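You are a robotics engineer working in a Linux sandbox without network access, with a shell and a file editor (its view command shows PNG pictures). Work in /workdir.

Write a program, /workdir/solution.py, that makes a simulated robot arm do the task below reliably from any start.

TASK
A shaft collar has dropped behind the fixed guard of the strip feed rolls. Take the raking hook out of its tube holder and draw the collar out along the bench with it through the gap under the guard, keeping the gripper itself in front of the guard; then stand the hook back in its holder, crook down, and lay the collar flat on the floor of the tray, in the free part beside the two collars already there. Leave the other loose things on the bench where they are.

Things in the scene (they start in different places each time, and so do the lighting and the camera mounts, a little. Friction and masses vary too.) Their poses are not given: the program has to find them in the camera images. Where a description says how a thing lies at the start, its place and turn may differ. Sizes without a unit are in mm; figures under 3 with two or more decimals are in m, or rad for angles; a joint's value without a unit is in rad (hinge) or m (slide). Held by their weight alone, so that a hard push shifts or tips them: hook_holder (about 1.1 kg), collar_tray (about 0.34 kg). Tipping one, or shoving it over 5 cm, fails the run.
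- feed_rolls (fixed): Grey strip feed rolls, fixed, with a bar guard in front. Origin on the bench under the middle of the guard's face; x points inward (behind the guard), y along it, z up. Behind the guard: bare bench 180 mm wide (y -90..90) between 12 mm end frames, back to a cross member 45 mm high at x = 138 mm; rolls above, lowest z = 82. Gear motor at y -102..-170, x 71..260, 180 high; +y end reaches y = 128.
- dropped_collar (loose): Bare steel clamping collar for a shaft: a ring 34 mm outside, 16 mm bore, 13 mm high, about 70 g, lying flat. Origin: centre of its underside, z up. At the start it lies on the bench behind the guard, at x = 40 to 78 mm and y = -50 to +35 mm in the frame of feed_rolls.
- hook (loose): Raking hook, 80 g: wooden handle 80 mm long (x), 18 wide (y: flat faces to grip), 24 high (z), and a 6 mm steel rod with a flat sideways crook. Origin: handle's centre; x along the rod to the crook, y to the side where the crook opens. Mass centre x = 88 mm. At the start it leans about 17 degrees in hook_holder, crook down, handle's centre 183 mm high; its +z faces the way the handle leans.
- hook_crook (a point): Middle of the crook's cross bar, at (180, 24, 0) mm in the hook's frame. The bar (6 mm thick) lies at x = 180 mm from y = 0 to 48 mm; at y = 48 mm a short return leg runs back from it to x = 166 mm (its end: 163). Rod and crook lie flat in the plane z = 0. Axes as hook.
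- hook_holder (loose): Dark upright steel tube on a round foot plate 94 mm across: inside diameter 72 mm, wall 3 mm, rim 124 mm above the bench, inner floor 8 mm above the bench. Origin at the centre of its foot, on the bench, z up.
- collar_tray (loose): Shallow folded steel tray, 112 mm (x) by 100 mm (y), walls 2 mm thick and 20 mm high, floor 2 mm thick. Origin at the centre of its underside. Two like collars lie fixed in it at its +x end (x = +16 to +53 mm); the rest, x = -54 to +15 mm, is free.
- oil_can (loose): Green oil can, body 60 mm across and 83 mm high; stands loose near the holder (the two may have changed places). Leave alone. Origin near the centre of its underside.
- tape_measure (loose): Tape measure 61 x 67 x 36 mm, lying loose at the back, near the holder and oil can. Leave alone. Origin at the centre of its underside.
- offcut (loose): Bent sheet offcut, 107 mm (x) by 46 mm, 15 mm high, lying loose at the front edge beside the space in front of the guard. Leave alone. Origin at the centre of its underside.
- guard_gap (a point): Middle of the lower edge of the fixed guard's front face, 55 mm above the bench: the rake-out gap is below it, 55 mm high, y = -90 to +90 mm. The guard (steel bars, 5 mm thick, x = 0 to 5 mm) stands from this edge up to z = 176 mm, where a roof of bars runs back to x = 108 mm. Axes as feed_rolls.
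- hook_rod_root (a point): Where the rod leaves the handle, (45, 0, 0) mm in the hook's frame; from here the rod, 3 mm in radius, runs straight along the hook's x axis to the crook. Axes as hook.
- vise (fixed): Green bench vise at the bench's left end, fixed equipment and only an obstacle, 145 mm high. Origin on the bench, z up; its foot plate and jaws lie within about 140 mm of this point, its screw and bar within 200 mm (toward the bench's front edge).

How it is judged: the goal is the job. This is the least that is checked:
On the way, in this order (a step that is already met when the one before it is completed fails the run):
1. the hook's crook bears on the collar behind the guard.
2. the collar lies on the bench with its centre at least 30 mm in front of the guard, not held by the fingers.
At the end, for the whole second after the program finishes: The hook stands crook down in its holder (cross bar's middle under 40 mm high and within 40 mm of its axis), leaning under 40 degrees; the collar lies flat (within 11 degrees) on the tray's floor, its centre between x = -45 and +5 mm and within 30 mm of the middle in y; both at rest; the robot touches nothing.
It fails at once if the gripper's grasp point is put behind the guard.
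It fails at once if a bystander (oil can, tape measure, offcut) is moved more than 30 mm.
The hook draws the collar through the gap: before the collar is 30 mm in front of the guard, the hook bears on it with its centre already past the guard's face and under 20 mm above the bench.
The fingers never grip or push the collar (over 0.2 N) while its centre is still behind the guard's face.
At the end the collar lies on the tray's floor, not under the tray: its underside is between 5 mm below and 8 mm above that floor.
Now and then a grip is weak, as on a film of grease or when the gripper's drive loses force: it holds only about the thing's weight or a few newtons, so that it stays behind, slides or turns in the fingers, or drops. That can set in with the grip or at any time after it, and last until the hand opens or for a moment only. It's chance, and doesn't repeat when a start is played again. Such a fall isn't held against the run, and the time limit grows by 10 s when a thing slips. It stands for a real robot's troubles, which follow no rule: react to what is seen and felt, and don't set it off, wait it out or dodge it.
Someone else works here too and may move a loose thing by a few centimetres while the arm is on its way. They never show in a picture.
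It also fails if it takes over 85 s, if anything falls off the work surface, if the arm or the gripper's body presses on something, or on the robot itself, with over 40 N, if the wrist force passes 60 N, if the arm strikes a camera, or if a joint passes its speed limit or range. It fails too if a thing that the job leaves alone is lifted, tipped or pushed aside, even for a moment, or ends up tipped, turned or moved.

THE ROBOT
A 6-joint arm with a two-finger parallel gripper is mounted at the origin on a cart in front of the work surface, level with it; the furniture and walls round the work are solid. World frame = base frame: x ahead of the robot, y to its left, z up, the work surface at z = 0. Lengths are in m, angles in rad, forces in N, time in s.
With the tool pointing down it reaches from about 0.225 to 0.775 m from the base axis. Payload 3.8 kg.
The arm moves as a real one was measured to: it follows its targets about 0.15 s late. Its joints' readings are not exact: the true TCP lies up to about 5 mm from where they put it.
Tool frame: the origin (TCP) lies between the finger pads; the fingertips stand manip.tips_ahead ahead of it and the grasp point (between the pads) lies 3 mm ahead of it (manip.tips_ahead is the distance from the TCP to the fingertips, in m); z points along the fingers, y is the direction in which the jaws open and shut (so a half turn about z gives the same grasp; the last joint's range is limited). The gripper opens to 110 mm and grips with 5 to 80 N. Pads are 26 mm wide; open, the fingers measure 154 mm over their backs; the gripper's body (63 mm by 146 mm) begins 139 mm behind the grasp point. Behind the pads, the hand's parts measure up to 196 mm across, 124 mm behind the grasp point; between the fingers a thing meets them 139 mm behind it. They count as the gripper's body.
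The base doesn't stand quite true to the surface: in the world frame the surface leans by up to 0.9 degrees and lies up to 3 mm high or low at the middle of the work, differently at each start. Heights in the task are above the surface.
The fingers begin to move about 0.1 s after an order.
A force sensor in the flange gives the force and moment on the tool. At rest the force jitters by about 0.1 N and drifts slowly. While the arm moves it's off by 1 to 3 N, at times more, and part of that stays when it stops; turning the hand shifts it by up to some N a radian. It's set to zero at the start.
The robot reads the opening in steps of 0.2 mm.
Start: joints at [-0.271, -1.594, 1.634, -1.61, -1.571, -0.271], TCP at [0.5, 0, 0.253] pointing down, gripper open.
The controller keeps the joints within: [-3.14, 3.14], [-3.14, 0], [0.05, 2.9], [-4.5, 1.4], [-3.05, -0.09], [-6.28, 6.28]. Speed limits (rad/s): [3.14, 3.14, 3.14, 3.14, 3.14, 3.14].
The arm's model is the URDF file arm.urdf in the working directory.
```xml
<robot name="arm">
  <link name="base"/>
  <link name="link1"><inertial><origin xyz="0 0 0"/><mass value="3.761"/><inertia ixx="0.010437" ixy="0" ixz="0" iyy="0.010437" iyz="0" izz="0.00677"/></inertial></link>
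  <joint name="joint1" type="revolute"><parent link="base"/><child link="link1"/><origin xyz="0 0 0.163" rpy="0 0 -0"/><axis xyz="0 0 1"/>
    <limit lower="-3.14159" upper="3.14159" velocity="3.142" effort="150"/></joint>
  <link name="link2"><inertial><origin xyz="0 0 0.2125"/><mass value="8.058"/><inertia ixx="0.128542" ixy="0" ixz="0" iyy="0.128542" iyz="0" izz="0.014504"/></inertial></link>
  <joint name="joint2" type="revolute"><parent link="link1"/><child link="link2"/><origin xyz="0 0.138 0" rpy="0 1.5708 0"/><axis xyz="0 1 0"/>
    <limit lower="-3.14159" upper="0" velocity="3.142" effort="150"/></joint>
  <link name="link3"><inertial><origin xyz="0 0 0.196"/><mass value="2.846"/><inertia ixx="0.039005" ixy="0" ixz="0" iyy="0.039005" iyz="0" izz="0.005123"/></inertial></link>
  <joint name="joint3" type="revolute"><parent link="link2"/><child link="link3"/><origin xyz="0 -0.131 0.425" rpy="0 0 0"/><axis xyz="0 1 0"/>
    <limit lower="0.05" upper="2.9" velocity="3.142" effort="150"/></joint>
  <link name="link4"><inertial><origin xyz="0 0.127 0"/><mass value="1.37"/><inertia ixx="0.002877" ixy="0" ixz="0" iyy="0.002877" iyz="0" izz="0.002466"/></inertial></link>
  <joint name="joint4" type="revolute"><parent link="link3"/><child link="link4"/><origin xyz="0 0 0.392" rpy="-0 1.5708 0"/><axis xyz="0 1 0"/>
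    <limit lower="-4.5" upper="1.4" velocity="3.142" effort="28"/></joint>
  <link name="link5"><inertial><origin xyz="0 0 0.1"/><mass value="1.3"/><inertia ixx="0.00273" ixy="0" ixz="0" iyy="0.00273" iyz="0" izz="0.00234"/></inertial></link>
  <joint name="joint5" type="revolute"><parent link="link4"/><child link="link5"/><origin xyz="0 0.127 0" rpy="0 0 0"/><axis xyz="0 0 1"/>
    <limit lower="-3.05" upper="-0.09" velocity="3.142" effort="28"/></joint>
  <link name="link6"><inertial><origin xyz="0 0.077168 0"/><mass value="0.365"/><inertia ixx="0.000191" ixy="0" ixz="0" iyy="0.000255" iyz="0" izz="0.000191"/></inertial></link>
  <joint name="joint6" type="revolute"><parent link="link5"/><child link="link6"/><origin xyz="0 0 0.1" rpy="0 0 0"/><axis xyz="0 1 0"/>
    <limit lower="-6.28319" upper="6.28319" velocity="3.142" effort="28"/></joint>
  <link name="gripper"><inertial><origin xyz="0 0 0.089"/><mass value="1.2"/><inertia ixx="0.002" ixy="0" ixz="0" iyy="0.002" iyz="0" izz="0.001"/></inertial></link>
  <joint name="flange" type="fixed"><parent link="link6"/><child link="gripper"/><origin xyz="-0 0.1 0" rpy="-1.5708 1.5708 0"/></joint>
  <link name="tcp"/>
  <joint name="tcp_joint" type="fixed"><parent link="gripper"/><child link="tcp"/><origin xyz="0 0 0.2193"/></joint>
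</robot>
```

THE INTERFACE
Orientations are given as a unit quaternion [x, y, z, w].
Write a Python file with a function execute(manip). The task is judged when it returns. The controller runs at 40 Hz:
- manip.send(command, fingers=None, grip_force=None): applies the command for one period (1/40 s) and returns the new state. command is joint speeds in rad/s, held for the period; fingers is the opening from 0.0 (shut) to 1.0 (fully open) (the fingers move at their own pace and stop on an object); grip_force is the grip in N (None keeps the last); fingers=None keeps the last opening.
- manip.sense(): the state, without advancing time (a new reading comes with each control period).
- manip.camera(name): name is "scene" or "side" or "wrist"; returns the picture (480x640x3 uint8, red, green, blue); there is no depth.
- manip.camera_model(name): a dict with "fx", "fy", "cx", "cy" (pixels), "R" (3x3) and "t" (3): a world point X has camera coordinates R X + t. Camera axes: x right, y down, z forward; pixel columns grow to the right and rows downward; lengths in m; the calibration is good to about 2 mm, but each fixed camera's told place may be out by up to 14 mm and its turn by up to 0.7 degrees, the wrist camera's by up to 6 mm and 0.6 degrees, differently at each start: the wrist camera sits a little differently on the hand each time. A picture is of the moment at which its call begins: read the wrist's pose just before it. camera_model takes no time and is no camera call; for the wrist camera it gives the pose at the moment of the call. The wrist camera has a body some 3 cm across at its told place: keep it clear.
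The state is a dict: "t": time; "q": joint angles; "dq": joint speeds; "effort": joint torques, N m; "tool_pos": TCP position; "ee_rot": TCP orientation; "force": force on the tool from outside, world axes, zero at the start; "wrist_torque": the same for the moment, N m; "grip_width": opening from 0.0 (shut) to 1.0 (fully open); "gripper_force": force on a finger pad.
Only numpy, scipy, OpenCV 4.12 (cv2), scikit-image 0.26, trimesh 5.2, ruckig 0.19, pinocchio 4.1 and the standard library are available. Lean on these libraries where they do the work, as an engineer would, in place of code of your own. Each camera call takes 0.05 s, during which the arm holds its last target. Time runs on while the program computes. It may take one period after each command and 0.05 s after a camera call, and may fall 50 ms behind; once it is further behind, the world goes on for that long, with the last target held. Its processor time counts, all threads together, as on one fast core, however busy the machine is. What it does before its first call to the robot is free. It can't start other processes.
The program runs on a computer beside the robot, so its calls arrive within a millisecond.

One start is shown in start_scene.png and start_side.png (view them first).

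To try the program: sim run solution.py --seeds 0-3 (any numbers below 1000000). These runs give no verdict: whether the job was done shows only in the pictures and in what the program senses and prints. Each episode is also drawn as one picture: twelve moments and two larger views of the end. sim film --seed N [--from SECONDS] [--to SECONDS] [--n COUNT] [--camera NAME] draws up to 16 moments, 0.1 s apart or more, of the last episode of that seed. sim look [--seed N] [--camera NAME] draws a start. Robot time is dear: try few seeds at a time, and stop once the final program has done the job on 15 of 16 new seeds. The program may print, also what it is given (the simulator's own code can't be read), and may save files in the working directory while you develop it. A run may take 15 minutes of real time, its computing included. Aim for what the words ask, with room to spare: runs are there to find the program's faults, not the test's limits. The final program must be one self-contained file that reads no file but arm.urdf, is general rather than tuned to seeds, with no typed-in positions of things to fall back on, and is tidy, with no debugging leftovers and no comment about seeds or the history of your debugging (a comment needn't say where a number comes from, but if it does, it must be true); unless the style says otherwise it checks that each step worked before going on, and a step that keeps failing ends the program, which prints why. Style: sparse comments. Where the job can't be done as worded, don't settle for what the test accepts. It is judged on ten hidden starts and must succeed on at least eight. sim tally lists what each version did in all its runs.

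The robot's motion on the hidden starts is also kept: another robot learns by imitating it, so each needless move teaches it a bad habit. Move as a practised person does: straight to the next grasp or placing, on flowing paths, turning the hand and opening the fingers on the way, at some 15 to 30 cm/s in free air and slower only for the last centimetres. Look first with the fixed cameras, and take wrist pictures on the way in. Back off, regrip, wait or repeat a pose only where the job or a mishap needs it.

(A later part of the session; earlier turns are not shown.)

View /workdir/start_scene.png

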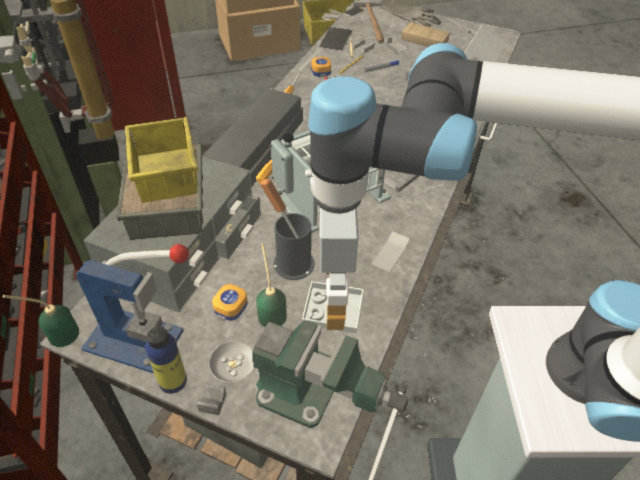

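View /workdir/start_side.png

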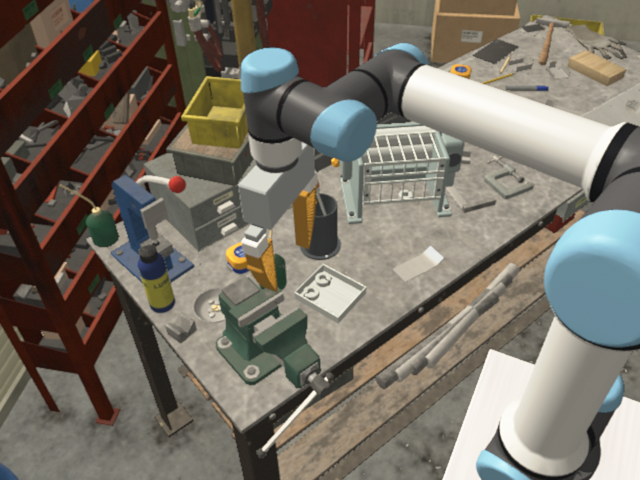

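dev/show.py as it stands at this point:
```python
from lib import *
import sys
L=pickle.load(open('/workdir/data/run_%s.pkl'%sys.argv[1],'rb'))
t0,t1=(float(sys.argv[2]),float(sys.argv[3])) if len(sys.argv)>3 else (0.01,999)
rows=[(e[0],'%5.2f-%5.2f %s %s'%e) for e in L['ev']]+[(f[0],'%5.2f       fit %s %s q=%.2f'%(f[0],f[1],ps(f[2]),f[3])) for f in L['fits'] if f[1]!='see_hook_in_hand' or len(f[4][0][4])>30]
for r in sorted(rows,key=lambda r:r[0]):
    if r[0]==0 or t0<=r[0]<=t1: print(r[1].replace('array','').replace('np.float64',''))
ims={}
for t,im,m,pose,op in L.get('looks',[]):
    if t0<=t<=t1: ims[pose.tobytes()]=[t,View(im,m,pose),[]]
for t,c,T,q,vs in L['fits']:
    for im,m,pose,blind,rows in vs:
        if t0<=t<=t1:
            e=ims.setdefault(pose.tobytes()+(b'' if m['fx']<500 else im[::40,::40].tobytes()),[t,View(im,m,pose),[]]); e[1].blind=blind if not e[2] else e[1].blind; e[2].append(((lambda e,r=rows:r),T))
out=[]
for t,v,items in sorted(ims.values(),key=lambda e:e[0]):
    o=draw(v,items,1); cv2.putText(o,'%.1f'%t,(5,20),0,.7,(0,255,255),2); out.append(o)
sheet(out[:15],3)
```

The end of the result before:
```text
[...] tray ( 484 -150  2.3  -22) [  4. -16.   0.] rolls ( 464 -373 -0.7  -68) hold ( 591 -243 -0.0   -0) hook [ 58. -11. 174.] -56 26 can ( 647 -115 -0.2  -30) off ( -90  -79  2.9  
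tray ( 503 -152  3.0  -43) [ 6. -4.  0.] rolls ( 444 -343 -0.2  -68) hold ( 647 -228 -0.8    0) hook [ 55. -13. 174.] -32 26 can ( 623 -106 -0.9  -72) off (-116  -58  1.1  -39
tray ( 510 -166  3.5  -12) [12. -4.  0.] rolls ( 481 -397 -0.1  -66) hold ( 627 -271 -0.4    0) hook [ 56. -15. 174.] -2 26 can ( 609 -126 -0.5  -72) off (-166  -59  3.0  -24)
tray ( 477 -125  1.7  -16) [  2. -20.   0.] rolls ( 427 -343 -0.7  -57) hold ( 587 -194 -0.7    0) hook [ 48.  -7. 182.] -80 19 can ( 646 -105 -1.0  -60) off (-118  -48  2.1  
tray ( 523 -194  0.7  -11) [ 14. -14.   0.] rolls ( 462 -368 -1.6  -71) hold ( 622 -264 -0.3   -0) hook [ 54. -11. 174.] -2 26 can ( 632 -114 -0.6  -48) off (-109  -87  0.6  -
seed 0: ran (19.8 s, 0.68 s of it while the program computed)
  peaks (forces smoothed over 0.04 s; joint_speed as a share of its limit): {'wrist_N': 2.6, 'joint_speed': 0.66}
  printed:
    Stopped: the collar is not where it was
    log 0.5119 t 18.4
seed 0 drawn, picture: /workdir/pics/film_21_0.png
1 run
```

```bash
cd /workdir/dev; python show.py 0.5119
```

View /workdir/pics/z.png

View /workdir/pics/film_21_0.png

```text
 0.00- 0.00 __init__ None
 0.00- 0.85 travel 64
 0.00- 4.05 take_hook None
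 0.00       fit calibrate_wrist (   3    3 -2.5   -0) q=0.99
 0.00       fit survey ( 481 -111 -0.0  -19) q=0.83
 0.00       fit survey ( 497 -131  4.1  -18) q=0.94
 0.00       fit <genexpr> ( 460 -340 -1.3  -71) q=0.79
 0.00       fit <genexpr> ( 460 -340 -1.3  -71) q=0.79
 0.00       fit find_holder ( 640 -170  0.5    0) q=0.82
 0.00       fit find_standing_hook ( 628 -221 182.5  100) q=1.00
 0.00       fit survey ( 364 -278  1.7 -103) q=0.61
 0.00       fit find_collar ( 507 -396 -1.0  -71) q=1.00
 0.00       fit find_oil_can ( 607 -248  0.4    0) q=0.50
 0.85- 0.85 move (([ 637., -192.,  262.]), ([ 88., -20.,  -5.]), (0.0))
 1.60       fit find_holder ( 641 -166  2.3   -0) q=0.86
 1.68       fit find_standing_hook ( 636 -221 176.6  103) q=0.25
 2.38- 2.38 move (([ 634., -197.,  240.]), ([ 87., -20.,  -5.]), 0)
 2.65       fit find_holder ( 638 -168  2.8   -0) q=0.88
 2.75- 2.75 move (([ 627., -221.,  181.]), ([ 90., -16.,  -6.]), 0)
 2.75       fit find_standing_hook ( 627 -221 181.2  102) q=0.98
 3.77- 4.05 grip 15.690678733031676
 4.05- 4.05 move (([ 628., -237.,  326.]), ([ 90., -16.,  -6.]), 0)
 4.05- 4.10 plan_rake (([-0.06,  0.02,  0.  ]), (0.05391094710968162))
 4.05-12.07 rake None
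 4.10- 4.22 travel 256
 4.22- 4.22 move (([ 428., -121.,  192.]), ([-68.,  38.,  -0.]), (0.14))
 5.40- 5.40 see_hook_in_hand (([-1.8, -0.1,  3.8]), (35.3), ([-105.8,  -23.9,  150.7]))
 5.40       fit see_hook_in_hand ( 620 -231 336.6   96) q=0.94
 6.88- 6.88 move (([ 434., -138.,   80.]), ([-68.,  39.,   0.]), 0)
 7.38- 7.38 see_hook_in_hand (([-1.5, -0.1,  4.5]), (34.3), ([-102.8,  -24. ,  153.3]))
 7.38       fit see_hook_in_hand ( 432 -128 176.6  -67) q=0.87
 7.47       fit see_rolls ( 457 -342  4.0  -71) q=0.95
 7.50       fit see_flat ( 364 -278  4.1 -103) q=0.98
 7.53- 7.55 plan_rake (([-0.06,  0.01,  0.  ]), (0.1406758060714919))
 7.53       fit find_collar ( 506 -398  4.0  -71) q=0.92
 8.00- 8.00 see_hook_in_hand (([-1.1, -0.1,  5.4]), (35.6), ([-106. ,  -23.9,  151.8]))
 8.00       fit see_hook_in_hand ( 420 -146 83.8  -65) q=0.87
 8.07- 8.07 move (([ 463., -250.,   63.]), ([-63.,  44.,   0.]), 0)
 8.07       fit see_rolls ( 457 -340  5.7  -71) q=0.00
 9.03       fit find_collar ( 506 -398  4.1  -71) q=0.81
 9.25- 9.25 move (([ 464., -254.,   62.]), ([-63.,  38.,   0.]), 0)
 9.97- 9.97 move (([ 398., -135.,   77.]), ([-63.,  33.,   0.]), 0)
11.57-11.57 move (([ 400., -138.,  117.]), ([-63.,  33.,   0.]), 0)
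12.07-15.95 stow_hook None
12.07       fit find_collar ( 441 -284  3.6  -71) q=0.83
12.10-12.12 travel 506
12.12-12.12 move (([ 641., -123.,  339.]), ([-63., -23.,   0.]), (0.06))
13.07-13.15 see_hook_in_hand (([-0.5, -0.2,  6.3]), (35.7), ([-105.7,  -23.8,  152.5]))
13.07       fit see_hook_in_hand ( 510 -133 269.6  -63) q=0.79
13.18       fit find_holder ( 640 -165  3.5   -0) q=0.97
13.88-13.95 see_hook_in_hand (([-0.6, -0.1,  6.4]), (35.7), ([-105.8,  -24. ,  152.6]))
13.88       fit see_hook_in_hand ( 637 -120 333.7  -63) q=0.94
13.97-13.97 move (([ 647., -124.,  214.]), ([-63., -23.,   0.]), 0)
13.97-13.97 move (([ 648., -126.,  196.]), ([-63., -23.,   0.]), 0)
13.97       fit find_holder ( 641 -165  2.6   -0) q=0.89
15.95-15.95 move (([ 660., -150.,  261.]), ([-63., -23.,   0.]), 0)
15.95-15.97 travel 672
15.95-18.35 take_collar EXC Mishap('the collar is not where it was')
15.97-15.97 move (([ 441., -284.,  119.]), ([-61.,   0.,   0.]), (0.06))
15.97-15.97 move (([ 441., -284.,   59.]), ([-61.,   0.,   0.]), 0)
18.35       fit find_collar ( 439 -284  3.6  -71) q=0.57
```

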